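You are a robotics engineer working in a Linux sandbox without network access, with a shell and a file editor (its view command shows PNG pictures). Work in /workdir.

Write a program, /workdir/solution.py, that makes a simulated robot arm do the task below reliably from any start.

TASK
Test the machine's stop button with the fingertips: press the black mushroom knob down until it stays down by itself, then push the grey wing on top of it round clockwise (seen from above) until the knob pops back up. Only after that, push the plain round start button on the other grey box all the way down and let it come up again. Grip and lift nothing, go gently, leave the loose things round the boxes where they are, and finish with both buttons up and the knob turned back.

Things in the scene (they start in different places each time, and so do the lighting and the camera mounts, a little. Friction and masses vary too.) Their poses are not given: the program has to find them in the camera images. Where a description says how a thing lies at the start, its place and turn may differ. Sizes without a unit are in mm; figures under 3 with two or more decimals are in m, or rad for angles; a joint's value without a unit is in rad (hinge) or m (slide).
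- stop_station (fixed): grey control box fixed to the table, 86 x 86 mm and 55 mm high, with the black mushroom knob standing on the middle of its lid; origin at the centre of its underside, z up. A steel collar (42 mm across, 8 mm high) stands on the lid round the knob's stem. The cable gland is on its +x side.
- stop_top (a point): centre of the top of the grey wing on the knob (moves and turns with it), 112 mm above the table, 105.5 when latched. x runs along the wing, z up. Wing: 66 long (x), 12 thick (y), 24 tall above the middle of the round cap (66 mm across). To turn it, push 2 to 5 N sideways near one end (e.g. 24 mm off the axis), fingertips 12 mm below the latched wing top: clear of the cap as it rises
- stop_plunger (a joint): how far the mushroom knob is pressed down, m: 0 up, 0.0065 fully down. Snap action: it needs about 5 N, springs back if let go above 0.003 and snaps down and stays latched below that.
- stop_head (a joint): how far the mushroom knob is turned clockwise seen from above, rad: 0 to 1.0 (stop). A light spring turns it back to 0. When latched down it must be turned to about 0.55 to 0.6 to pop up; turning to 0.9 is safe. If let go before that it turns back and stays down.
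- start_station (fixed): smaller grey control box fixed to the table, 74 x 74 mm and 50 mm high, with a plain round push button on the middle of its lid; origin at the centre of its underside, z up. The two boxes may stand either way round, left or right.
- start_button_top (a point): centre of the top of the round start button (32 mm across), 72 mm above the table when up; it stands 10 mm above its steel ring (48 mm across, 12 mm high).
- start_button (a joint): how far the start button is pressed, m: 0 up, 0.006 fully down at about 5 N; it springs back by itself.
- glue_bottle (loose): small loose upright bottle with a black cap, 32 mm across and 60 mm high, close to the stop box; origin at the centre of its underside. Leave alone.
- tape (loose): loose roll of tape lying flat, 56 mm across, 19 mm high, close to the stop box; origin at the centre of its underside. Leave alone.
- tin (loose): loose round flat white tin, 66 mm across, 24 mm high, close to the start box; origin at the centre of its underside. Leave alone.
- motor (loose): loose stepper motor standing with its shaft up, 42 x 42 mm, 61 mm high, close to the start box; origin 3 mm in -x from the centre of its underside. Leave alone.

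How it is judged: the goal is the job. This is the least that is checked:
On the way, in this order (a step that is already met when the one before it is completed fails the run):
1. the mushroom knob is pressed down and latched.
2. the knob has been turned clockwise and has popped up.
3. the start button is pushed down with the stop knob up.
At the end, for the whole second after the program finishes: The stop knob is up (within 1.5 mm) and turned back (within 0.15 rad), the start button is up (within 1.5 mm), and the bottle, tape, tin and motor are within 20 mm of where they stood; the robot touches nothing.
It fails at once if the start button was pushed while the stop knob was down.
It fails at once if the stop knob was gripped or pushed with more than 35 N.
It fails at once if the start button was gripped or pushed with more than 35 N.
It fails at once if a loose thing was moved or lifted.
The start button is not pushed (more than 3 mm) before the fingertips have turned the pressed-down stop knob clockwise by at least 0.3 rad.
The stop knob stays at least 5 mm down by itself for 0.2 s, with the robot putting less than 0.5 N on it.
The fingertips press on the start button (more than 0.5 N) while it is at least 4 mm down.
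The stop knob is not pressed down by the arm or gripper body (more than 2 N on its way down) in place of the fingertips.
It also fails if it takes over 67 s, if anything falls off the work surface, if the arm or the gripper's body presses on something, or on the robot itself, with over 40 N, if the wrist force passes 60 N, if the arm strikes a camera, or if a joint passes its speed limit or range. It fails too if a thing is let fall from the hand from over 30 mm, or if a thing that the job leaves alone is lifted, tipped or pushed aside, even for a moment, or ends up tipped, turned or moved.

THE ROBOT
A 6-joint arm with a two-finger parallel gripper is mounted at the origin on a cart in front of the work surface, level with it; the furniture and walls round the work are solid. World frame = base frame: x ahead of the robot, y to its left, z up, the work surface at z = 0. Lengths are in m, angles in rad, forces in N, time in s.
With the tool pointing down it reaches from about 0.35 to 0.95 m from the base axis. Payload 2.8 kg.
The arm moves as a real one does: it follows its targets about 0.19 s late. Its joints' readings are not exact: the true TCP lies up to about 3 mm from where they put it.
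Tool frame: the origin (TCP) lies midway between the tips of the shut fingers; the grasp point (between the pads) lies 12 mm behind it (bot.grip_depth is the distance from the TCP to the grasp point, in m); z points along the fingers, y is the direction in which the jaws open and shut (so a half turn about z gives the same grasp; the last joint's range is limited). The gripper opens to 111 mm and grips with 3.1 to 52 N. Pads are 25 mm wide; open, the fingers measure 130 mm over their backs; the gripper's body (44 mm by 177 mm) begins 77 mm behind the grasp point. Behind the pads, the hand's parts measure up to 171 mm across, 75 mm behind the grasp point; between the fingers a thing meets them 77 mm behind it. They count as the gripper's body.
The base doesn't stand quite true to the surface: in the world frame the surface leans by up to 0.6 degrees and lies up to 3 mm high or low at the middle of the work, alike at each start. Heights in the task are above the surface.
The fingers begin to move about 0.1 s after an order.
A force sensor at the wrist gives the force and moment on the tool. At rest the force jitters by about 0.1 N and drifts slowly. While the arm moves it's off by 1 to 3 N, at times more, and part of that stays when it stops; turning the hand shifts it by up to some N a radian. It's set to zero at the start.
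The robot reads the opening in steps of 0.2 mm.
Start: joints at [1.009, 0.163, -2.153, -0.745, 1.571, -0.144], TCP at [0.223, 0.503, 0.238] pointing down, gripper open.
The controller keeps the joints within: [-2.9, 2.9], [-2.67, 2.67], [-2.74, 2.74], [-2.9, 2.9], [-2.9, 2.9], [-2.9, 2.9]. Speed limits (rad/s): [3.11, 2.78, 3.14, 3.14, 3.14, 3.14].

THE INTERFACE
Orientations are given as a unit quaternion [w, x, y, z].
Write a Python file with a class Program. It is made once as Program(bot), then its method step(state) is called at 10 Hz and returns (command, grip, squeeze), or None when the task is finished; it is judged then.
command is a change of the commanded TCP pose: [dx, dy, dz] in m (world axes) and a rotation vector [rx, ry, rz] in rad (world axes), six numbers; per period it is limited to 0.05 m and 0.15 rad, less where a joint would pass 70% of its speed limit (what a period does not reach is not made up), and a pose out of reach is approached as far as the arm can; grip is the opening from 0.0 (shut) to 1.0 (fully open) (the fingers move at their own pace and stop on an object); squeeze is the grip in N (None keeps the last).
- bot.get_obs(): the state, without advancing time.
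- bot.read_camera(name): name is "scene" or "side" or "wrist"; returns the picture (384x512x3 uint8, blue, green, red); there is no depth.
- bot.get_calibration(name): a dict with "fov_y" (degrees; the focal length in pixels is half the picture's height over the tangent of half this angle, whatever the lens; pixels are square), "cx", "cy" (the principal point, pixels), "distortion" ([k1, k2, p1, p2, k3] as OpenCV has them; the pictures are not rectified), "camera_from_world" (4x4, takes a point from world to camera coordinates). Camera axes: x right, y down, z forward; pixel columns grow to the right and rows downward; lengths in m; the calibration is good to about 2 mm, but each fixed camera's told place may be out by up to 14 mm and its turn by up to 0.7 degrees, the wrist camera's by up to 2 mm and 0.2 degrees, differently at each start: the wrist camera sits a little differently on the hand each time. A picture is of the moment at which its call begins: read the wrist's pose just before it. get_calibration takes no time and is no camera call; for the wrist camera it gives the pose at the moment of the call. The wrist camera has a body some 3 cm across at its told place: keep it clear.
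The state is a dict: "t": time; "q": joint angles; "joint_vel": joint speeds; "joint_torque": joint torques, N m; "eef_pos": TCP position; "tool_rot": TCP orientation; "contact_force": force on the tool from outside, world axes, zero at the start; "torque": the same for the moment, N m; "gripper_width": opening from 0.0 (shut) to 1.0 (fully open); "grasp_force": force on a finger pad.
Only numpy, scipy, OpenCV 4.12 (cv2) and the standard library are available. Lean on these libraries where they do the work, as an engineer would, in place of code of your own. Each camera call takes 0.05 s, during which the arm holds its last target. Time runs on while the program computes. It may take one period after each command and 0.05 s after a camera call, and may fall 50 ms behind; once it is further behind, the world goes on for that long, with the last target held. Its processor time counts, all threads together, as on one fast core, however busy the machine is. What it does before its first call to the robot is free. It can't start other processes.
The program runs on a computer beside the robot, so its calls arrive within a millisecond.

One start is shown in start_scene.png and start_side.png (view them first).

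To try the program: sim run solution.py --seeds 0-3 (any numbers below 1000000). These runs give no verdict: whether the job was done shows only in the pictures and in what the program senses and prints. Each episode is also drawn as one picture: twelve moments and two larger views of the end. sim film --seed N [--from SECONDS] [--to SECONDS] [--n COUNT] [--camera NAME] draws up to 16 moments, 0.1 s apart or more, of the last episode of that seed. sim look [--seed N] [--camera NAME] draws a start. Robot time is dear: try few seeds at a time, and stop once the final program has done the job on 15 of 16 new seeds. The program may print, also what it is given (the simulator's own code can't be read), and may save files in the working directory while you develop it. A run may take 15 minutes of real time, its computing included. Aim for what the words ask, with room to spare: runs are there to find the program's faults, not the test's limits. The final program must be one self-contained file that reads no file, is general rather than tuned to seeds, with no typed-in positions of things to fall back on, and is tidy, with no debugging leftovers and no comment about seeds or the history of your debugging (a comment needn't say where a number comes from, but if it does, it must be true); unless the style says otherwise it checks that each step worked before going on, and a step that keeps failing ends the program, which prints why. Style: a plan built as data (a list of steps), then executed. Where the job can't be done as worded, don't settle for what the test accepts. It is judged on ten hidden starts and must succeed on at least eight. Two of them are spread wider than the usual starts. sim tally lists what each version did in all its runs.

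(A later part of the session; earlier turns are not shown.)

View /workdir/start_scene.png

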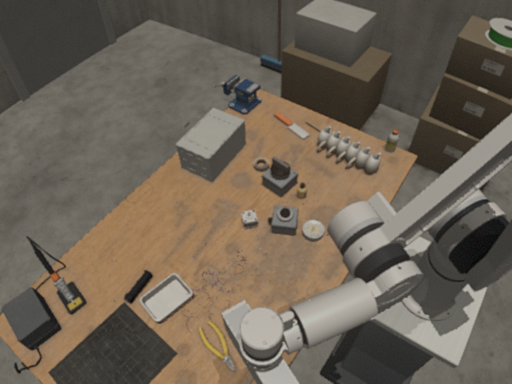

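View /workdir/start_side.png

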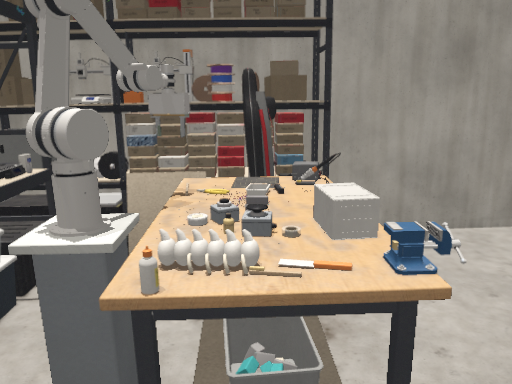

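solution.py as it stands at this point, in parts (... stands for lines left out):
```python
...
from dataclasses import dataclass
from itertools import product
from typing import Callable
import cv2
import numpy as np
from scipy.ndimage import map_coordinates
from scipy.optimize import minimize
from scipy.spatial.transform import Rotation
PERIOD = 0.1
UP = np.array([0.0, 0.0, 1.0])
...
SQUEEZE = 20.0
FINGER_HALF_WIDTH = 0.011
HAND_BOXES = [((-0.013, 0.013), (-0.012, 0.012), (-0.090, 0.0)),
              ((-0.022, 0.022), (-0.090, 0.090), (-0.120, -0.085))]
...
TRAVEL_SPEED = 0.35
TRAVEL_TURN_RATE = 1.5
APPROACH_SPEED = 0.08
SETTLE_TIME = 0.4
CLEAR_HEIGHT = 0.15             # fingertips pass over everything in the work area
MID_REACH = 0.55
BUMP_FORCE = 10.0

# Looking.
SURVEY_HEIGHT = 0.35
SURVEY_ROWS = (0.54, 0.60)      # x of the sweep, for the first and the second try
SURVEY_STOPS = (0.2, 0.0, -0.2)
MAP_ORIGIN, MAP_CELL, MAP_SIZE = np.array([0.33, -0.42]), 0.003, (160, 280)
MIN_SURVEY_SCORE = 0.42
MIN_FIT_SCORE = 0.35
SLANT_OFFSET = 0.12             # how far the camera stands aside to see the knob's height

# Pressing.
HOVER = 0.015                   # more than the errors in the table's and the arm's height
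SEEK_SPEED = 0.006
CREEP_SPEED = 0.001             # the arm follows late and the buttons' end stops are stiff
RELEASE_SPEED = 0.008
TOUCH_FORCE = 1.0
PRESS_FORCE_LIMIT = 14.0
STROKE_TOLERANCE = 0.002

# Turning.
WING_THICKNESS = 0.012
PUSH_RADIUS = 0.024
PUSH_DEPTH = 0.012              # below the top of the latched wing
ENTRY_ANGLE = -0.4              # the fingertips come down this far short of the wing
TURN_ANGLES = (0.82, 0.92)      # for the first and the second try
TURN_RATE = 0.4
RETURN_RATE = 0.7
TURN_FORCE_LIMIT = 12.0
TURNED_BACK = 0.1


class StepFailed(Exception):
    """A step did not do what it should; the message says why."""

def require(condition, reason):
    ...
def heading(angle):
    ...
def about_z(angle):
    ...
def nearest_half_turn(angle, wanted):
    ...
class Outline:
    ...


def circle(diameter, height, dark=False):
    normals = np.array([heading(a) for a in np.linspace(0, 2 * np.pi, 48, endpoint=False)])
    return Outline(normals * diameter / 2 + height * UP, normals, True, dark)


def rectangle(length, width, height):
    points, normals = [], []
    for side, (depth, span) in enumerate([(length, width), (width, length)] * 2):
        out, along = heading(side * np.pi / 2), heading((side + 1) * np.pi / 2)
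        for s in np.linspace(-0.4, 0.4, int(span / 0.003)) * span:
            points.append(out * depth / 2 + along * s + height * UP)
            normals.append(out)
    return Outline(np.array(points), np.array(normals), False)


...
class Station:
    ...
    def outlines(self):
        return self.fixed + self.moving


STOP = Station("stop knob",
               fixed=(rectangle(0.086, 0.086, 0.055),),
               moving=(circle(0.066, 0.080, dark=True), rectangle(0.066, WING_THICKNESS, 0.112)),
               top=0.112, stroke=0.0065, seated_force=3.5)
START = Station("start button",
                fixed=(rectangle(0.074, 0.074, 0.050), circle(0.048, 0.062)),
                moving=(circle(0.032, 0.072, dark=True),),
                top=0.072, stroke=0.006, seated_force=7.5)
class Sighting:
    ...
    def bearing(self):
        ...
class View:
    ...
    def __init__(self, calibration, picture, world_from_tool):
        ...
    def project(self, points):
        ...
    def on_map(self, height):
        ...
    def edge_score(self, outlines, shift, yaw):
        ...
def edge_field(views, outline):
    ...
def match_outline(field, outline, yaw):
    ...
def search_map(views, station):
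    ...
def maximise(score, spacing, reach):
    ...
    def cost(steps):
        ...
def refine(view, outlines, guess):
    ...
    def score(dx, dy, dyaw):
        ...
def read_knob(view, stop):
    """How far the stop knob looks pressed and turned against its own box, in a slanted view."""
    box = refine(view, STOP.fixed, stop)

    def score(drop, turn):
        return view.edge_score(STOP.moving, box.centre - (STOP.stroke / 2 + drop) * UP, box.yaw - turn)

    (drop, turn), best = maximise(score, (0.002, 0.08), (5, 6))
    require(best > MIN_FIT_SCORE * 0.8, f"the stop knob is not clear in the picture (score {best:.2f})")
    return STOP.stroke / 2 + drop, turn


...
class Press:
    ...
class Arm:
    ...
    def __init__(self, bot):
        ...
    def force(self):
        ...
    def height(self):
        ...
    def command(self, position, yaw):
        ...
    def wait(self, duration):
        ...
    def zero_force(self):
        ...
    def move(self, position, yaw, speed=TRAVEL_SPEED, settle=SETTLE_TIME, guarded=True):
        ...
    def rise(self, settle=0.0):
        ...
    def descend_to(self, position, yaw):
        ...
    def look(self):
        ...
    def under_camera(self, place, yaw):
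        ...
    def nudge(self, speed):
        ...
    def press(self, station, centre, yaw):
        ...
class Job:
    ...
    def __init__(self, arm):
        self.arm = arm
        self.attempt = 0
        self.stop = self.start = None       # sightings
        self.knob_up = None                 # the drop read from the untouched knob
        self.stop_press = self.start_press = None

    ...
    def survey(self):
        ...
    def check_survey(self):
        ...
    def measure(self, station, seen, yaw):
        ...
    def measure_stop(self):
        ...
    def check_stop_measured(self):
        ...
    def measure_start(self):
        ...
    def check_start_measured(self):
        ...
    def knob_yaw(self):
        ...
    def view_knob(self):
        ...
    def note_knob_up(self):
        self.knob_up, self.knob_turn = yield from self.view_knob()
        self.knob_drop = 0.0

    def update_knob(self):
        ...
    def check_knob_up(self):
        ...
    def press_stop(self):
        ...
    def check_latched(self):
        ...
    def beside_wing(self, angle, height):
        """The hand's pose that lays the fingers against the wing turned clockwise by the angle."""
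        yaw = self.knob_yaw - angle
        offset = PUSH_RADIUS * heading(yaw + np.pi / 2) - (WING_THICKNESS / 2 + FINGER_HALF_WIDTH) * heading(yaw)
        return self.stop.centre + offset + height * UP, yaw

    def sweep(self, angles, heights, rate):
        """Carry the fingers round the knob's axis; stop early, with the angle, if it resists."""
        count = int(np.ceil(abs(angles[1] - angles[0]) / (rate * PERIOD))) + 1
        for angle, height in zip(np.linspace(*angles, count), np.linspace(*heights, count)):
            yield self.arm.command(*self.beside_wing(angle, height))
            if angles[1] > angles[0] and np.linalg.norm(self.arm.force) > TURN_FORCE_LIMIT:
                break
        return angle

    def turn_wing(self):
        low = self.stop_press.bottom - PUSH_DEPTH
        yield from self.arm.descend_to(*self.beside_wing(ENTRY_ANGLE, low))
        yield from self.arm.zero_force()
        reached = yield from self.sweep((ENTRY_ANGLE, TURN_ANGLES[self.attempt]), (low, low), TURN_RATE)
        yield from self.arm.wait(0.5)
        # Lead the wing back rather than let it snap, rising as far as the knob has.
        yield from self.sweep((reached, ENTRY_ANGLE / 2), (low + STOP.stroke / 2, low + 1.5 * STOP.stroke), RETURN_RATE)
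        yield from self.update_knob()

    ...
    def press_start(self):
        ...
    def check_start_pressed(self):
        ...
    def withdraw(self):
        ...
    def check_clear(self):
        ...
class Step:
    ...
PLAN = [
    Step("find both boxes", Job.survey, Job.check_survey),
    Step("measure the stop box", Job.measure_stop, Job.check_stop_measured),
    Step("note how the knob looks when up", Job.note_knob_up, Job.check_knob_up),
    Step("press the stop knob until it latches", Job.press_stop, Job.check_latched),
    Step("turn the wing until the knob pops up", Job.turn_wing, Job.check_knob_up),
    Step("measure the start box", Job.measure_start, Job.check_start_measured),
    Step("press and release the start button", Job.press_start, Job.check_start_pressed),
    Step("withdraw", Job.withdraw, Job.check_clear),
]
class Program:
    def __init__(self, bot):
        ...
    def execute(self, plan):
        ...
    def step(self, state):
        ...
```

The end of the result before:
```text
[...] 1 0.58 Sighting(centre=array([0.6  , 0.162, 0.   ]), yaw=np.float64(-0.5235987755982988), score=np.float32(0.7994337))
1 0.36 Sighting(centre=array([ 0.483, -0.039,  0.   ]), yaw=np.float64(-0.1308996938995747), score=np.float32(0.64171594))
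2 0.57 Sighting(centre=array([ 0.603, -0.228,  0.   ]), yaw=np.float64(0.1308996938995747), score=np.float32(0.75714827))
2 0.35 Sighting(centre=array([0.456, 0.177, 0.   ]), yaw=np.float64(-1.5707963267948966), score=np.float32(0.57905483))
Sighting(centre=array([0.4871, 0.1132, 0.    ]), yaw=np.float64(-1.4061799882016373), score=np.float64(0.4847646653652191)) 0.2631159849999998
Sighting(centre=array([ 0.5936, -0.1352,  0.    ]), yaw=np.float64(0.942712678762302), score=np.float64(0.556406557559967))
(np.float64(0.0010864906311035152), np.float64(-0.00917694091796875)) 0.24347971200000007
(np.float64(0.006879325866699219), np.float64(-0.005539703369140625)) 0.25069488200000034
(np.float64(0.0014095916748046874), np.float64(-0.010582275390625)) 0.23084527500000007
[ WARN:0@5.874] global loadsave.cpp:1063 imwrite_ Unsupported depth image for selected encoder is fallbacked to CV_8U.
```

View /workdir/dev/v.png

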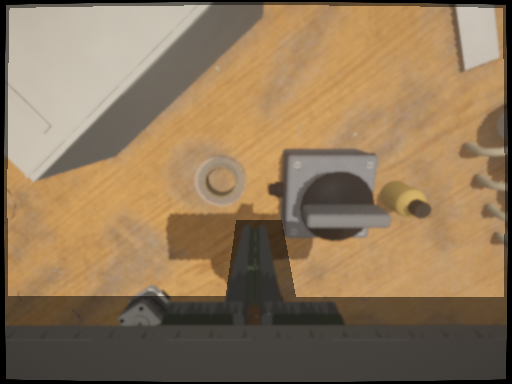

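```bash
cd /workdir; cat > dev/tail.py <<'E'


# ---- development logging
import pickle, os
np.set_printoptions(precision=4, suppress=True)
_Base = Program
_SHOTS = []; _LOG = []
_vi = View.__init__
def _init(s, c, p, T):
    _SHOTS.append((c, p, T)); _vi(s, c, p, T)
View.__init__ = _init
def _wrap(step):
    def action(job):
        n = len(_LOG)
        yield from step.action(job)
        F = np.array([l['contact_force'] for l in _LOG[n:]] or [[0, 0, 0]])
        e = ''
        if 'find' in step.name: e = f'{job.stop.centre[:2]} {job.stop.yaw:.2f} {job.stop.score:.2f} | {job.start.centre[:2]} {job.start.score:.2f}'
        if 'measure the stop' in step.name: e = f'{job.stop.centre[:2]} {job.stop.yaw:.2f} {job.stop.score:.2f}'
        if 'measure the start' in step.name: e = f'{job.start.centre[:2]} {job.start.score:.2f}'
        if 'knob' in step.name: e = f'ref {job.knob_up*1e3:.1f} drop {job.knob_drop*1e3:.1f} turn {job.knob_turn:.2f}'
        if 'press' in step.name:
            p = job.stop_press if 'stop' in step.name else job.start_press
            e += f' touched {p.touched*1e3:.1f} depth {(p.touched-p.bottom)*1e3:.1f} parted {(p.touched-p.parted)*1e3:.1f}'
        print(f"{job.arm.state['t']:5.1f} {step.name[:20]:20s} F {np.linalg.norm(F,axis=1).max():4.1f} {e}")
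    return Step(step.name, action, step.check, step.tries)
PLAN = [_wrap(s) for s in PLAN]
_sw = Job.sweep
def _sweep(self, angles, heights, rate):
    if angles[1] < angles[0]:
        st = self.arm.bot.get_obs(); c = self.arm.bot.get_calibration('wrist'); im = self.arm.bot.read_camera('wrist')
        T = np.eye(4); T[:3, :3] = Rotation.from_quat(st['tool_rot'], scalar_first=True).as_matrix(); T[:3, 3] = st['eef_pos']
        _SHOTS.append((c, im, T))
    return (yield from _sw(self, angles, heights, rate))
Job.sweep = _sweep
class Program(_Base):
    def step(self, state):
        _LOG.append(dict(state, cmd=self.arm.position.copy(), yaw=self.arm.yaw))
        r = super().step(state)
        if r is None:
            k = len([f for f in os.listdir('data') if f[0] == 'r'])
            j = self.job
            pickle.dump((_SHOTS, _LOG, (j.stop.centre, j.stop.yaw), (j.start.centre, j.start.yaw)), open(f'data/r{k}.pkl', 'wb')); print('saved', k)
        return r
E
cat solution.py dev/tail.py > dev/logged.py; sim run dev/logged.py --seeds 2-4
```

```text
seed 2: ran (45.13 s, 0.17 s of it while the program computed)
  peaks (forces smoothed over 0.04 s; joint_speed as a share of its limit): {'wrist_N': 12.28, 'joint_speed': 0.4}
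  printed:
      5.1 find both boxes      F  4.3 [0.603 0.162] -0.52 0.77 | [ 0.48  -0.039] 0.73
      7.3 measure the stop box F  3.3 [0.5995 0.1619] -0.55 0.63
      8.4 note how the knob lo F  2.6 ref -0.1 drop 0.0 turn 0.00
     20.8 press the stop knob  F  5.5 ref -0.1 drop 6.0 turn 0.01 touched 114.5 depth 6.6 parted 6.5
     30.2 turn the wing until  F  5.9 ref -0.1 drop 0.0 turn 0.01
     31.9 measure the start bo F  2.5 [ 0.4781 -0.0402] 0.51
     42.7 press and release th F 12.2  touched 73.6 depth 5.9 parted -0.2
     43.8 withdraw             F  2.6 
    Done: stop knob latched and released, start button pressed.
    saved 1
seed 3: ran (45.93 s, 0.17 s of it while the program computed)
  peaks (forces smoothed over 0.04 s; joint_speed as a share of its limit): {'wrist_N': 13.66, 'joint_speed': 0.48}
  printed:
      5.1 find both boxes      F  3.5 [ 0.603 -0.228] 0.13 0.78 | [0.453 0.177] 0.70
      7.2 measure the stop box F  3.0 [ 0.6037 -0.2314] 0.14 0.56
      8.3 note how the knob lo F  3.1 ref 1.0 drop 0.0 turn -0.01
     21.1 press the stop knob  F  5.6 ref 1.0 drop 5.8 turn -0.02 touched 111.1 depth 6.5 parted 6.4
     30.7 turn the wing until  F  5.8 ref 1.0 drop 0.2 turn -0.02
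     33.1 measure the start bo F  3.2 [0.4532 0.1757] 0.46
     43.5 press and release th F 13.9  touched 75.4 depth 5.7 parted -0.4
     44.6 withdraw             F  2.2 
    Done: stop knob latched and released, start button pressed.
    saved 0
seed 4: ran (45.92 s, 0.17 s of it while the program computed)
  peaks (forces smoothed over 0.04 s; joint_speed as a share of its limit): {'wrist_N': 11.1, 'joint_speed': 0.27}
  printed:
      5.1 find both boxes      F  4.0 [0.594 0.171] -0.13 0.84 | [ 0.66  -0.198] 0.72
      7.3 measure the stop box F  2.9 [0.5906 0.1713] -0.10 0.57
      8.4 note how the knob lo F  3.1 ref 1.0 drop 0.0 turn -0.00
     20.8 press the stop knob  F  7.3 ref 1.0 drop 5.8 turn -0.00 touched 114.6 depth 6.6 parted 6.6
     30.2 turn the wing until  F 10.4 ref 1.0 drop -0.0 turn 0.01
     32.5 measure the start bo F  4.2 [ 0.6582 -0.1991] 0.37
     43.4 press and release th F  9.8  touched 70.9 depth 5.8 parted 0.4
     44.6 withdraw             F  2.4 
    Done: stop knob latched and released, start button pressed.
    saved 2
seed 2 drawn, picture: /workdir/pics/film_8_2.png
seed 3 drawn, picture: /workdir/pics/film_8_3.png
seed 4 drawn, picture: /workdir/pics/film_8_4.png
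3 run
```

```bash
cd /workdir; cat > dev/t3.py <<'E'
import sys,pickle,time; sys.path.insert(0,'.')
from solution import *
np.set_printoptions(precision=1,suppress=True)
rows=[]
for k in sys.argv[1:]:
    S,L,stop,start=pickle.load(open(f'data/r{k}.pkl','rb'))
    vs=[View(*x) for x in S]; row=[]
    v=vs[6]
    (dx,dy,dr,tu),b=maximise(lambda dx,dy,dr,tu: v.edge_score(STOP.moving,stop[0]+[dx,dy,-dr],stop[1]-0.8-tu),(.001,.001,.002,.05),(1,1,2,4))
    print(k,'turn %.2f drop %.1f score %.2f'%(0.8+tu,dr*1e3,b))
    for i,m,p,yaw in [(3,STOP,*stop),(5,STOP,stop[0]-UP*.0065,stop[1]),(6,STOP,stop[0],stop[1]-.8-tu),(8,START,*start)]:
        v=vs[i]; im=np.clip(np.exp(v.image)-10,0,255).astype(np.uint8); c=v.project((p+.07*UP)[None])[0]
        M=np.array([[2.5,0,230-2.5*c[0]],[0,2.5,230-2.5*c[1]]]); im=cv2.warpAffine(im,M,(460,460),flags=cv2.INTER_CUBIC)
        for o in (m.moving if i in (5,6) else m.outlines):
            for q in v.project(o.points@about_z(yaw).T+p): cv2.circle(im,tuple(np.rint(M@np.r_[q,1]).astype(int).tolist()),1,(0,255,0),-1)
        row.append(im)
    rows.append(np.hstack(row))
cv2.imwrite('dev/v.png',np.vstack(rows))
E
python3 dev/t3.py 1 0 2
python3 - <<'E'
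import pickle,numpy as np
np.set_printoptions(precision=1,suppress=True,linewidth=200)
S,L,a,b=pickle.load(open('/workdir/data/r2.pkl','rb'))
for l in L:
    if 21.5<l['t']<29.5: print('%.1f'%l['t'],'yaw %.2f z %.1f'%(l['yaw'],l['eef_pos'][2]*1e3),(l['eef_pos']-l['cmd'])*1e3,l['contact_force'],'%.1f'%l['grasp_force'])
E
```

View /workdir/dev/v.png

View /workdir/pics/film_8_4.png

```text
1 turn 0.84 drop 3.7 score 0.53
0 turn 0.80 drop 5.2 score 0.44
2 turn 0.84 drop 4.0 score 0.53
21.6 yaw 1.87 z 151.5 [-9.9 -9.2  1.5] [-0.7  0.6  0.5] 0.0
21.7 yaw 1.87 z 150.8 [-3.3 -5.6  2.1] [0.7 0.6 0. ] 0.0
21.8 yaw 1.87 z 151.1 [-0.8 -3.2  5.8] [0.4 0.2 0.2] 0.0
21.9 yaw 1.87 z 149.3 [-0.5 -1.6  9.2] [-0.2  0.6  0.1] 0.0
22.0 yaw 1.87 z 144.3 [-1.1 -0.7 10.5] [-0.2 -0.4  0.9] 0.0
22.1 yaw 1.87 z 139.7 [ 0.9  0.  13. ] [0.4 0.5 0.8] 0.0
22.2 yaw 1.87 z 134.2 [ 2.8  0.5 14.9] [ 1.   0.8 -0.2] 0.0
22.3 yaw 1.87 z 127.0 [ 2.8  0.6 14.7] [ 1.5  0.3 -0.8] 0.0
22.4 yaw 1.87 z 118.9 [ 1.5  0.5 13. ] [ 2.5  0.5 -0.7] 0.0
22.5 yaw 1.87 z 111.6 [ 0.9  0.5 10.8] [-0.1  0.7 -0.2] 0.0
22.6 yaw 1.87 z 105.5 [0.5 0.5 8.2] [ 0.9 -0.1 -0.8] 0.0
22.7 yaw 1.87 z 100.7 [0.3 0.4 4.7] [ 0.4  0.3 -0.2] 0.0
22.8 yaw 1.87 z 97.9 [0.1 0.5 1.9] [-0.2  0.3  0.6] 0.0
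22.9 yaw 1.87 z 97.1 [0.2 0.4 1. ] [0.2 0.1 0.1] 0.0
23.0 yaw 1.87 z 97.2 [0.4 0.4 1.1] [ 0.6 -0.   0.1] 0.0
23.1 yaw 1.87 z 97.3 [0.5 0.5 1.2] [ 0.5  0.  -0.1] 0.0
23.2 yaw 1.87 z 97.3 [0.5 0.5 1.2] [0.4 0.1 0. ] 0.0
23.3 yaw 1.87 z 97.2 [0.5 0.5 1.2] [ 0.4 -0.1  0.3] 0.0
23.4 yaw 1.87 z 97.3 [0.5 0.4 1.2] [ 0.2 -0.   0. ] 0.0
23.5 yaw 1.87 z 96.8 [0.3 0.3 0.7] [0.3 0.  0.1] 0.0
23.6 yaw 1.83 z 96.4 [ 1.1 -0.5  0.3] [ 0.6 -0.   0.1] 0.0
23.7 yaw 1.79 z 96.1 [ 1.5 -1.2  0.1] [-0.2 -0.7  0.1] 0.0
23.8 yaw 1.75 z 95.8 [ 1.3 -1.2 -0.3] [ 0.7 -0.1  0.3] 0.0
23.9 yaw 1.71 z 95.3 [ 1.1 -1.1 -0.7] [ 0.7 -0.1  0.4] 0.0
24.0 yaw 1.67 z 95.0 [ 1.  -1.2 -1.1] [ 0.4 -0.5 -0.6] 0.0
24.1 yaw 1.63 z 94.6 [ 0.8 -1.3 -1.5] [1.5 0.  0.6] 0.0
24.2 yaw 1.59 z 94.2 [ 0.6 -1.4 -1.8] [ 1.1  0.7 -0.2] 0.0
24.3 yaw 1.55 z 93.9 [ 0.5 -1.4 -2.1] [ 0.2 -0.4 -0.4] 0.1
24.4 yaw 1.51 z 93.7 [ 0.4 -1.5 -2.3] [ 0.5 -0.5  0.6] 0.3
24.5 yaw 1.47 z 93.5 [ 0.3 -1.6 -2.5] [ 1.3 -0.9  0.1] 0.4
24.6 yaw 1.43 z 93.3 [ 0.1 -1.7 -2.8] [0.6 0.3 0.4] 0.4
24.7 yaw 1.39 z 93.1 [-0.  -1.7 -3. ] [ 0.3 -0.2  0.3] 0.5
24.8 yaw 1.35 z 93.0 [-0.1 -1.9 -3.1] [ 1.1 -2.   2.4] 1.0
24.9 yaw 1.32 z 92.9 [-0.1 -2.2 -3.2] [-1.3 -3.2  3.7] 1.5
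25.0 yaw 1.28 z 92.7 [-0.2 -2.4 -3.3] [-2.3 -4.6  3.6] 2.1
25.1 yaw 1.24 z 92.7 [-0.3 -2.6 -3.3] [-2.3 -5.4  4.7] 2.8
25.2 yaw 1.20 z 92.6 [-0.4 -2.9 -3.5] [-4.5 -5.8  6.6] 3.5
25.3 yaw 1.16 z 92.5 [-0.5 -3.1 -3.5] [-4.5 -5.8  6.9] 4.0
25.4 yaw 1.12 z 92.6 [-0.6 -3.1 -3.5] [-3.9 -6.4  7.2] 3.7
25.5 yaw 1.08 z 92.6 [-0.8 -3.2 -3.5] [-3.7 -6.2  5.6] 3.3
25.6 yaw 1.04 z 92.6 [-1.  -3.1 -3.5] [-0.8 -6.2  5.1] 2.7
25.7 yaw 1.00 z 92.6 [-1.2 -3.1 -3.4] [ 0.5 -4.3  2.3] 1.8
25.8 yaw 0.96 z 92.6 [-1.6 -3.1 -3.5] [-0.7 -3.1  2.2] 1.3
25.9 yaw 0.92 z 92.6 [-2.  -3.  -3.5] [ 0.3 -2.7  0.8] 1.0
26.0 yaw 0.88 z 92.6 [-2.4 -2.9 -3.5] [ 0.7 -2.4  1.2] 0.9
26.1 yaw 0.84 z 92.6 [-2.8 -3.  -3.5] [ 0.6 -1.8  0.3] 0.8
26.2 yaw 0.80 z 92.6 [-3.3 -3.  -3.5] [ 0.8 -1.1  1.1] 0.8
26.3 yaw 0.76 z 92.6 [-3.9 -3.  -3.5] [ 0.  -2.   0.4] 0.7
26.4 yaw 0.72 z 92.6 [-4.4 -3.1 -3.5] [-1.  -0.9 -0.1] 0.6
26.5 yaw 0.69 z 92.8 [-4.8 -3.1 -3.3] [-1.4 -1.   0.7] 0.7
26.6 yaw 0.65 z 93.5 [-4.4 -2.8 -2.6] [-2.1 -0.4  0.5] 0.8
26.7 yaw 0.65 z 94.1 [-3.8 -1.7 -2. ] [-0.1 -0.6 -1.6] 0.6
26.8 yaw 0.65 z 94.7 [-2.9 -0.9 -1.3] [-1.5  0.2 -1.7] 0.8
26.9 yaw 0.65 z 95.3 [-1.7 -0.4 -0.8] [-2.   0.6 -1.1] 0.8
27.0 yaw 0.65 z 95.7 [-0.9 -0.3 -0.4] [-2.6  0.5 -1.2] 1.1
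27.1 yaw 0.65 z 95.7 [-0.7 -0.1 -0.3] [-3.3  0.3 -1.5] 1.4
27.2 yaw 0.65 z 95.8 [-0.5  0.1 -3.5] [-3.1  0.4 -1.2] 1.4
27.3 yaw 0.71 z 95.6 [-0.   2.1 -4.2] [-2.5 -0.1  1.8] 1.2
27.4 yaw 0.78 z 96.3 [ 0.1  3.9 -3.9] [-1.7 -1.5 -2.8] 1.0
27.5 yaw 0.85 z 98.1 [ 0.8  6.  -2.5] [-1.7 -1.5 -1.8] 1.1
27.6 yaw 0.92 z 99.7 [ 1.5  8.1 -1.3] [-2.2 -2.9 -2.3] 1.1
27.7 yaw 0.99 z 101.0 [ 2.2  9.4 -0.5] [-2.2 -0.8 -2.8] 1.3
27.8 yaw 1.05 z 101.9 [2.7 9.8 0. ] [-2.7 -0.3 -0.5] 1.2
27.9 yaw 1.12 z 102.4 [2.4 9.7 0. ] [-2.6  0.1 -1. ] 1.2
28.0 yaw 1.19 z 102.7 [ 2.   9.8 -0.1] [-3.2  0.3 -1.8] 1.2
28.1 yaw 1.26 z 103.1 [ 1.7  9.7 -0.1] [-2.6  0.7 -1.5] 1.2
28.2 yaw 1.33 z 103.6 [ 1.6  9.6 -0. ] [-3.1  0.4 -1.5] 1.1
28.3 yaw 1.39 z 104.0 [ 1.3  9.5 -0.1] [-2.1 -2.1 -0.5] 1.1
28.4 yaw 1.46 z 104.2 [ 0.8  9.3 -0.3] [-1.4 -0.1 -0.3] 1.0
28.5 yaw 1.53 z 104.3 [ 0.   9.  -0.6] [-2.2 -0.7 -2. ] 0.8
28.6 yaw 1.60 z 104.2 [-0.9  8.8 -1.2] [-1.3 -0.  -1. ] 0.6
28.7 yaw 1.67 z 104.2 [-1.9  8.4 -1.6] [ 0.  -2.3  0.3] 0.4
28.8 yaw 1.67 z 103.9 [-2.   6.7 -6.5] [ 1.   0.2 -0.8] 0.3
28.9 yaw 1.67 z 104.9 [ -2.7   5.6 -16.5] [ 0.5  0.5 -0.9] 0.3
29.0 yaw 1.67 z 111.1 [ -2.4   4.2 -23.3] [ 0.2  0.6 -0.8] 0.2
29.1 yaw 1.67 z 123.9 [ -0.9   3.1 -21.5] [ 0.2  0.1 -0.8] 0.0
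29.2 yaw 1.67 z 137.5 [  0.4   2.8 -12.5] [-0.7 -0.2  0. ] 0.0
29.3 yaw 1.65 z 146.9 [ 8.4  6.2 -3.1] [-0.1 -1.3  0.6] 0.0
29.4 yaw 1.61 z 152.6 [27.4 13.6  2.6] [2.3 1.1 1.5] 0.0
```

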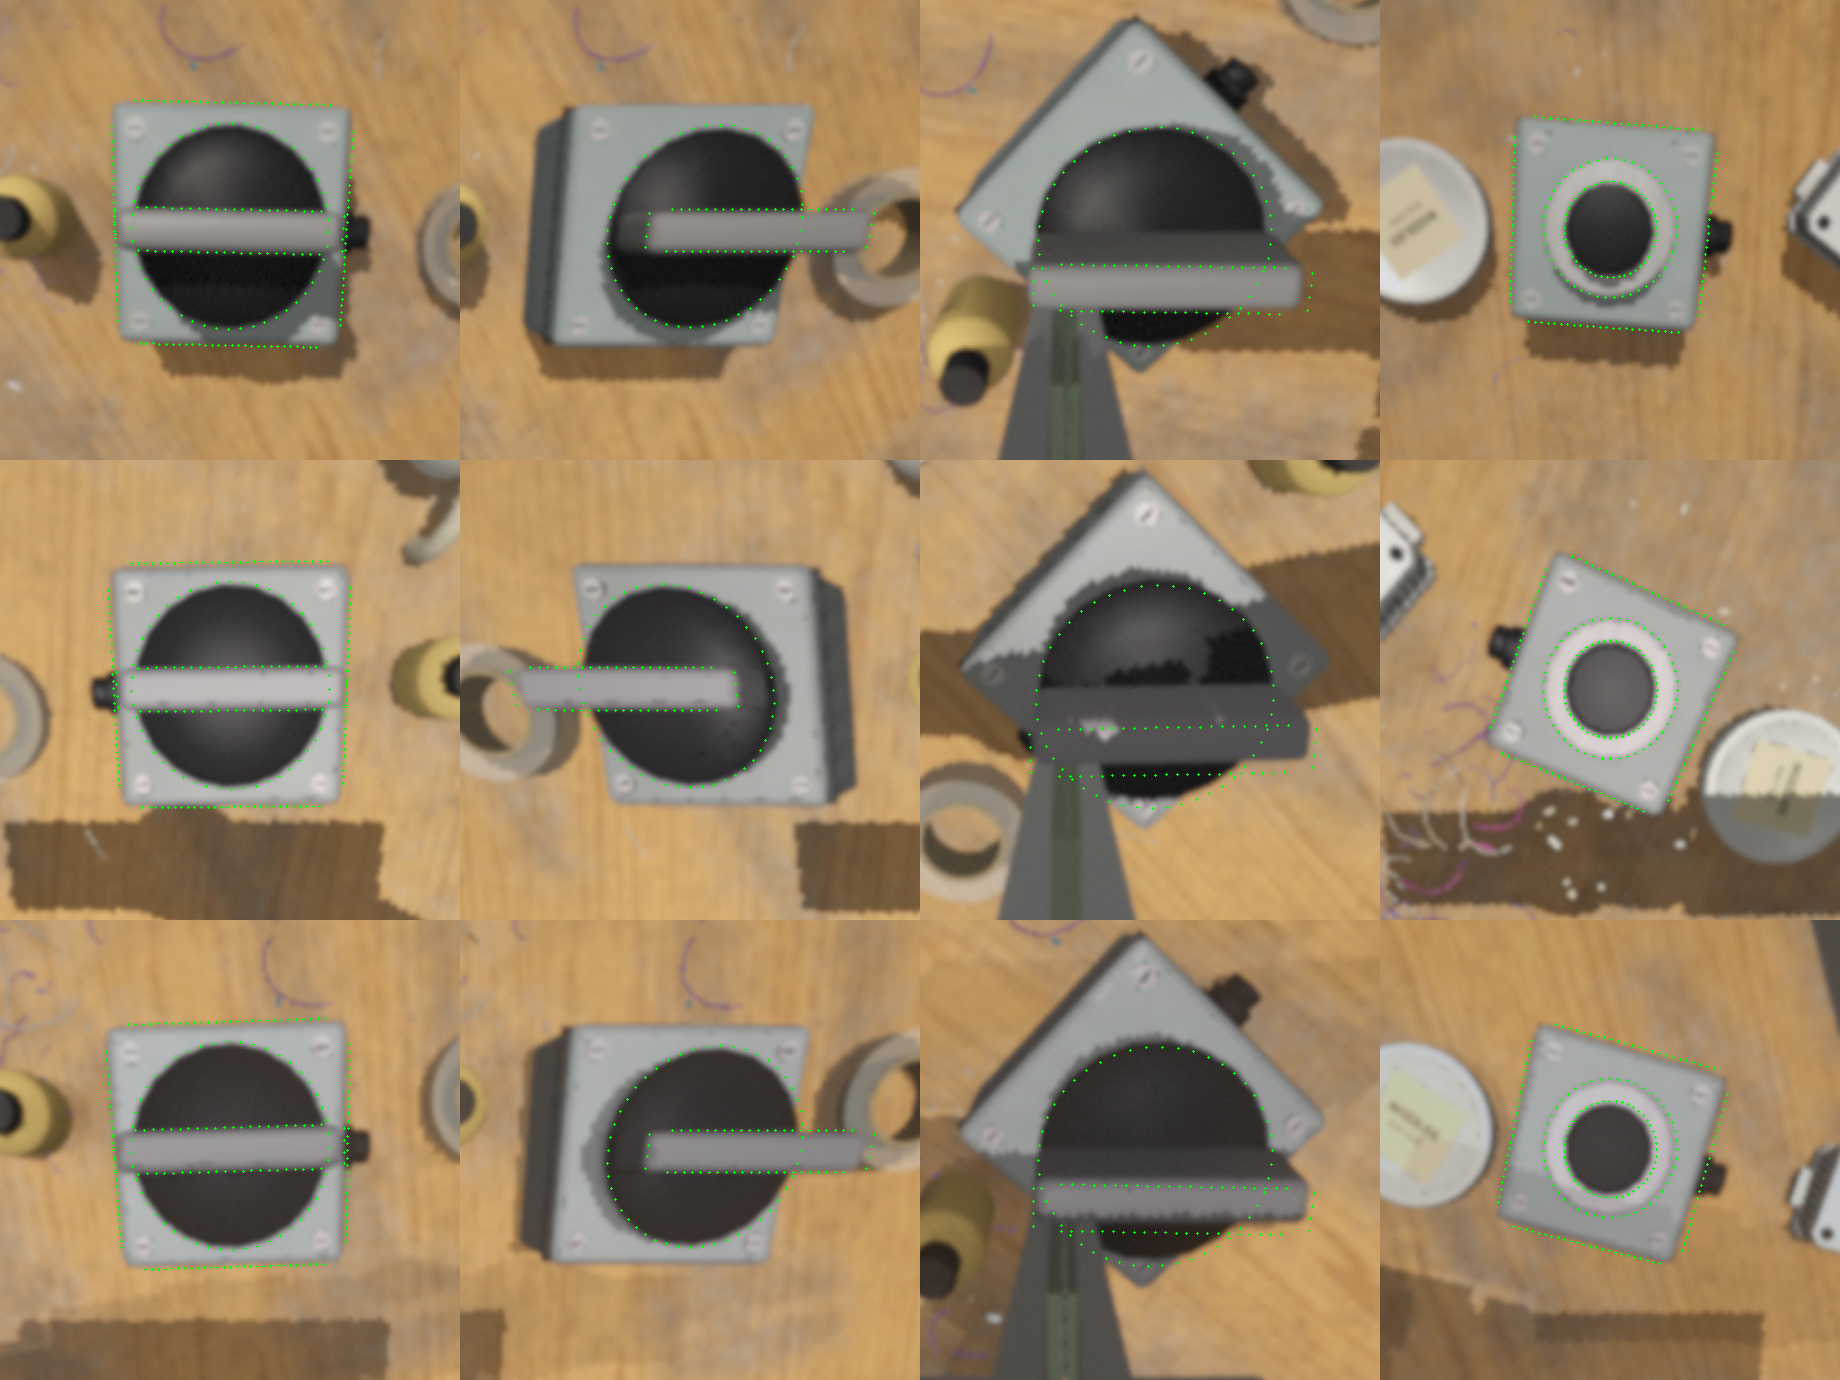

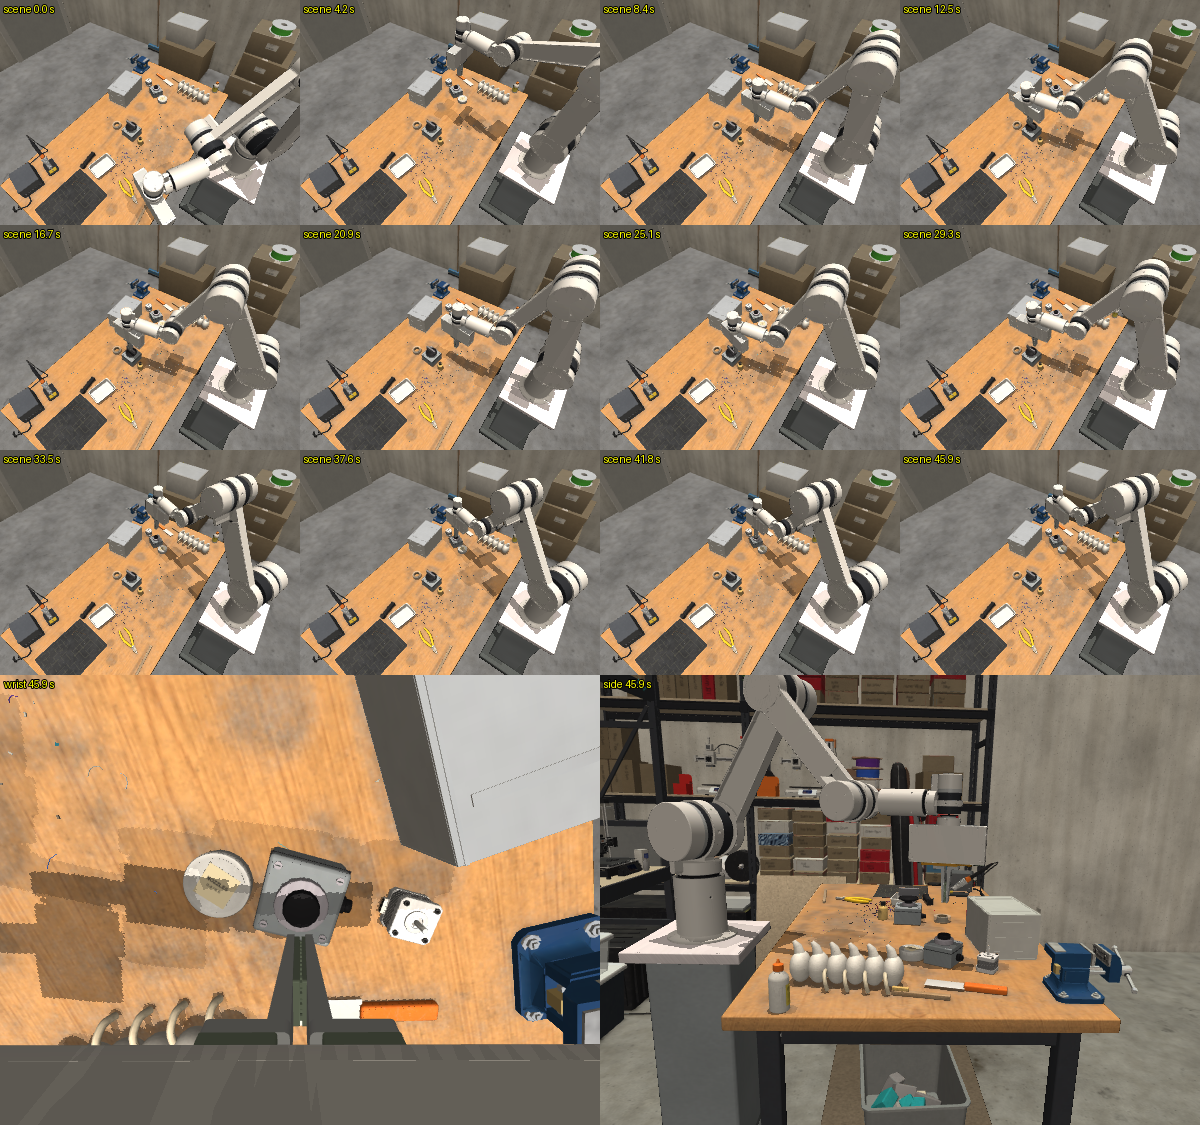

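```bash
cd /workdir; cat > dev/t4.py <<'E'
import sys,pickle,time; sys.path.insert(0,'.')
from solution import *
from dataclasses import replace
np.set_printoptions(precision=2,suppress=True)
for k in sys.argv[1:]:
    S,L,stop,start=pickle.load(open(f'data/r{k}.pkl','rb'))
    vs=[View(*x) for x in S]
    for v,m,(c,yaw) in [(vs[3],STOP,stop),(vs[8],START,start)]:
        out=[]
        for o in m.outlines:
            x,b=maximise(lambda dx,dy,dyaw,g: v.edge_score([replace(o,points=o.points+g*o.normals)],c+[dx,dy,0],yaw+dyaw),(.001,.001,.02,.001),(1,1,1,2))
            out.append(f'{x*[1e3,1e3,1,1e3]} {b:.2f}')
        print(k,m.name,*out)
    s=Sighting(*stop,0)
    box=refine(vs[6],STOP.fixed,s)
    print('  at end of turn', (box.centre-s.centre)*1e3, maximise(lambda d,t: vs[6].edge_score(STOP.moving,box.centre-d*UP,box.yaw-.8-t),(.002,.05),(4,4))[0]*[1e3,1])
    print('  wrong place', [round(refine(vs[8],START.outlines,Sighting(start[0]+d,0,0)).score,2) for d in ([.03,0,0],[0,.03,0],[-.05,.05,0],[.1,.1,0])])
E
python3 dev/t4.py 0 1 2
```

```text
0 stop knob [ 0.13  0.86  0.01 -1.55] 0.46 [-0.04 -0.12 -0.01 -1.4 ] 0.71 [ 0.41 -0.04  0.   -0.42] 0.71
0 start button [ 0.8   0.39  0.   -0.99] 0.45 [-0.08  0.02 -0.04 -1.19] 0.42 [ 0.07 -0.14  0.   -0.83] 0.79
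  at end of turn [-1.04 -0.82  0.  ] [ 3.62 -0.02]
  wrong place [np.float64(0.16), np.float64(0.19), np.float64(0.17), np.float64(0.1)]
1 stop knob [-0.05  0.27 -0.   -0.74] 0.51 [-0.1  -0.03  0.   -1.04] 0.71 [ 0.37 -0.29 -0.   -0.  ] 0.77
1 start button [-0.37  0.52  0.   -0.96] 0.54 [-0.44  0.06 -0.01 -1.08] 0.43 [-0.38  0.11  0.01 -1.14] 0.80
  at end of turn [0.01 1.91 0.  ] [0.94 0.02]
  wrong place [np.float64(0.17), np.float64(0.13), np.float64(0.11), np.float64(0.02)]
2 stop knob [-0.6   0.23 -0.01 -1.19] 0.48 [-0.18  0.2   0.06 -1.15] 0.71 [ 0.07  0.01  0.   -0.33] 0.72
2 start button [-0.81  0.43 -0.02 -1.58] 0.48 [-0.64  0.39 -0.03 -1.87] 0.41 [-0.68  0.35  0.03 -1.44] 0.79
  at end of turn [0.36 1.52 0.  ] [ 2.06 -0.  ]
  wrong place [np.float64(0.12), np.float64(0.11), np.float64(0.09), np.float64(0.01)]
```

```bash
cd /workdir; python3 - <<'E'
s=open('solution.py').read()
def rep(a,b):
    global s
    assert s.count(a)==1,a
    s=s.replace(a,b)
rep("MIN_FIT_SCORE = 0.35\n","MIN_FIT_SCORE = 0.28\nEDGE_INSET = 0.001              # lids and round parts look this much smaller than they are\n")
rep("MIN_FIT_SCORE * 0.8","MIN_FIT_SCORE")
rep("normals * diameter / 2 + height","normals * (diameter / 2 - EDGE_INSET) + height")
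rep("def rectangle(length, width, height):","def rectangle(length, width, height, inset=EDGE_INSET):")
rep("out * depth / 2 + along","out * (depth / 2 - inset) + along")
rep("""               moving=(circle(0.066, 0.080, dark=True), rectangle(0.066, WING_THICKNESS, 0.112)),
""","""               moving=(circle(0.066, 0.080, dark=True),
                       rectangle(0.066, WING_THICKNESS, 0.112, inset=0.0)),
""")
rep("PRESS_FORCE_LIMIT = 14.0","PRESS_FORCE_LIMIT = 18.0")
rep("TURN_FORCE_LIMIT = 12.0","TURN_FORCE_LIMIT = 18.0")
rep("PUSH_RADIUS = 0.024\nPUSH_DEPTH = 0.012 ","PUSH_RADIUS = 0.026\nPUSH_LEAD = 0.1                 # the hand turns this far ahead, to touch the wing near its end\nPUSH_DEPTH = 0.010 ")
rep("""        return self.stop.centre + offset + height * UP, yaw
""","""        return self.stop.centre + offset + height * UP, yaw - PUSH_LEAD
""")
rep("""        self.knob_up = None                 # the drop read from the untouched knob
""","""        self.knob_up = None                 # the drop read from the untouched knob
        self.knob_drop = self.knob_turn = 0.0
""")
rep("""        self.knob_up, self.knob_turn = yield from self.view_knob()
        self.knob_drop = 0.0
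""","""        self.knob_up, self.knob_turn = yield from self.view_knob()
""")
rep("""        yield from self.sweep((reached, ENTRY_ANGLE / 2), (low + STOP.stroke / 2, low + 1.5 * STOP.stroke), RETURN_RATE)
""","""        yield from self.sweep((reached, ENTRY_ANGLE / 2), (low + STOP.stroke / 2, low + STOP.stroke), RETURN_RATE)
        yield from self.arm.wait(0.2)
""")
rep("Lead the wing back rather than let it snap, rising as far as the knob has.","Lead the wing back rather than let it snap, rising clear of the risen cap.")
rep('"""Carry the fingers round the knob\'s axis; stop early, with the angle, if it resists."""','"""Carry the fingers round the knob\'s axis, until it resists; return the angle reached."""')
open('solution.py','w').write(s)
E
cat > dev/t5.py <<'E'
import sys,pickle; sys.path.insert(0,'.')
import solution as S_
from solution import *
np.set_printoptions(precision=1,suppress=True)
def top2(views,station):
    yaws = np.radians(np.arange(-90, 90, 7.5)); sc=np.zeros((len(yaws),*MAP_SIZE[::-1]),np.float32)
    for o in station.outlines:
        f=edge_field(views,o); sc+=[match_outline(f,o,y) for y in ([0.] if o.round else yaws)]
    b=sc.max(0)/3; y,x=np.unravel_index(b.argmax(),b.shape); m=b.max(); cv2.circle(b,(int(x),int(y)),8,0,-1); return '%.2f/%.2f'%(m,b.max())
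for k in sys.argv[1:]:
    S,L,stop,start=pickle.load(open(f'data/r{k}.pkl','rb')); vs=[View(*x) for x in S]
    a=refine(vs[3],STOP.outlines,search_map(vs[:3],STOP)); b=refine(vs[-1],START.outlines,search_map(vs[:3],START))
    box=refine(vs[6],STOP.fixed,a)
    e=maximise(lambda d,t: vs[6].edge_score(STOP.moving,box.centre-d*UP,box.yaw-.8-t),(.002,.05),(4,4))[0]
    print(k,top2(vs[:3],STOP),top2(vs[:3],START),'fit %.2f %.2f'%(a.score,b.score),(a.centre-stop[0])[:2]*1e3,(b.centre-start[0])[:2]*1e3,'drops',np.array([read_knob(vs[i],a)[0]*1e3 for i in (4,5,7)]),'turn %.2f drop %.1f'%(.8+e[1],e[0]*1e3))
E
python3 dev/t5.py 0 1 2; cat solution.py dev/tail.py > dev/logged.py; sim run dev/logged.py --seeds 4-7; python3 dev/t5.py 3 4 5 6
```

```text
0 0.77/0.28 0.72/0.32 fit 0.62 0.55 [ 0.1 -0.1] [-0.  -0.1] drops [0.3 6.  0.1] turn 0.80 drop 1.3
1 0.76/0.35 0.75/0.34 fit 0.66 0.59 [0.1 0. ] [-0.5  0.2] drops [-1.6  5.5 -1. ] turn 0.84 drop -1.6
2 0.83/0.34 0.76/0.33 fit 0.62 0.52 [-0.3  0.2] [-0.7  0.3] drops [-1.1  6.2 -0.6] turn 0.82 drop -0.1
seed 4: ran (46.02 s, 0.17 s of it while the program computed)
  peaks (forces smoothed over 0.04 s; joint_speed as a share of its limit): {'wrist_N': 11.75, 'joint_speed': 0.27}
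  printed:
      5.1 find both boxes      F  4.0 [0.594 0.171] -0.13 0.83 | [ 0.66  -0.198] 0.76
      7.3 measure the stop box F  2.9 [0.5903 0.1715] -0.11 0.62
      8.4 note how the knob lo F  3.1 ref -1.2 drop 0.0 turn -0.01
     20.8 press the stop knob  F  7.4 ref -1.2 drop 7.3 turn -0.00 touched 114.6 depth 6.6 parted 6.6
     30.2 turn the wing until  F  5.8 ref -1.2 drop 0.2 turn -0.01
     32.5 measure the start bo F  4.2 [ 0.6575 -0.1988] 0.52
     43.5 press and release th F 11.9  touched 70.9 depth 5.7 parted 0.5
     44.7 withdraw             F  2.1 
    Done: stop knob latched and released, start button pressed.
    saved 3
seed 5: ran (44.52 s, 0.17 s of it while the program computed)
  peaks (forces smoothed over 0.04 s; joint_speed as a share of its limit): {'wrist_N': 9.98, 'joint_speed': 0.41}
  printed:
      5.1 find both boxes      F  3.9 [ 0.594 -0.069] -0.39 0.76 | [0.555 0.108] 0.79
      6.9 measure the stop box F  4.3 [ 0.5899 -0.0674] -0.47 0.65
      8.0 note how the knob lo F  2.9 ref 0.2 drop 0.0 turn 0.01
     20.8 press the stop knob  F  7.7 ref 0.2 drop 5.5 turn 0.01 touched 112.7 depth 6.6 parted 6.6
     30.3 turn the wing until  F  7.8 ref 0.2 drop -0.2 turn 0.01
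     31.6 measure the start bo F  2.5 [0.5502 0.1102] 0.61
     42.1 press and release th F 10.5  touched 74.4 depth 6.0 parted 0.8
     43.2 withdraw             F  2.0 
    Done: stop knob latched and released, start button pressed.
    saved 4
seed 6: ran (45.76 s, 0.21 s of it while the program computed)
  peaks (forces smoothed over 0.04 s; joint_speed as a share of its limit): {'wrist_N': 19.0, 'joint_speed': 0.31}
  printed:
      5.1 find both boxes      F  3.6 [0.567 0.09 ] -0.26 0.77 | [ 0.675 -0.225] 0.82
      7.2 measure the stop box F  2.7 [0.5636 0.0917] -0.30 0.66
      8.1 note how the knob lo F  2.3 ref -1.6 drop 0.0 turn -0.01
     20.6 press the stop knob  F  6.0 ref -1.6 drop 7.6 turn -0.02 touched 114.0 depth 6.4 parted 6.3
     30.3 turn the wing until  F  6.3 ref -1.6 drop 0.1 turn -0.01
     32.0 measure the start bo F  2.9 [ 0.6728 -0.2255] 0.60
     43.3 press and release th F 19.3  touched 70.3 depth 5.7 parted 1.9
     44.5 withdraw             F  2.3 
    Done: stop knob latched and released, start button pressed.
    saved 5
seed 7: ran (45.52 s, 0.17 s of it while the program computed)
  peaks (forces smoothed over 0.04 s; joint_speed as a share of its limit): {'wrist_N': 9.76, 'joint_speed': 0.4}
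  printed:
      5.1 find both boxes      F  4.2 [ 0.525 -0.165] -0.79 0.71 | [0.48  0.234] 0.72
      6.7 measure the stop box F  3.4 [ 0.5227 -0.166 ] -0.83 0.64
      7.7 note how the knob lo F  2.7 ref 0.5 drop 0.0 turn -0.00
     20.7 press the stop knob  F  6.0 ref 0.5 drop 6.5 turn -0.00 touched 112.2 depth 6.6 parted 6.5
     30.5 turn the wing until  F 10.1 ref 0.5 drop -0.3 turn 0.00
     33.1 measure the start bo F  3.7 [0.4765 0.2321] 0.56
     43.1 press and release th F  9.9  touched 75.6 depth 5.8 parted 0.2
     44.2 withdraw             F  1.6 
    Done: stop knob latched and released, start button pressed.
    saved 6
seed 4 drawn, picture: /workdir/pics/film_12_4.png
seed 5 drawn, picture: /workdir/pics/film_12_5.png
seed 6 drawn, picture: /workdir/pics/film_12_6.png
seed 7 drawn, picture: /workdir/pics/film_12_7.png
4 run
3 0.83/0.34 0.76/0.33 fit 0.62 0.52 [0. 0.] [0. 0.] drops [-1.2  6.1 -1. ] turn 0.84 drop -0.0
4 0.76/0.30 0.79/0.32 fit 0.65 0.61 [0. 0.] [0. 0.] drops [ 0.2  5.6 -0. ] turn 0.87 drop 0.1
5 0.77/0.35 0.82/0.31 fit 0.66 0.60 [0. 0.] [0. 0.] drops [-1.6  6.  -1.5] turn 0.86 drop -2.1
6 0.71/0.31 0.72/0.36 fit 0.64 0.56 [0. 0.] [0. 0.] drops [0.5 7.  0.2] turn 0.79 drop 0.5
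```

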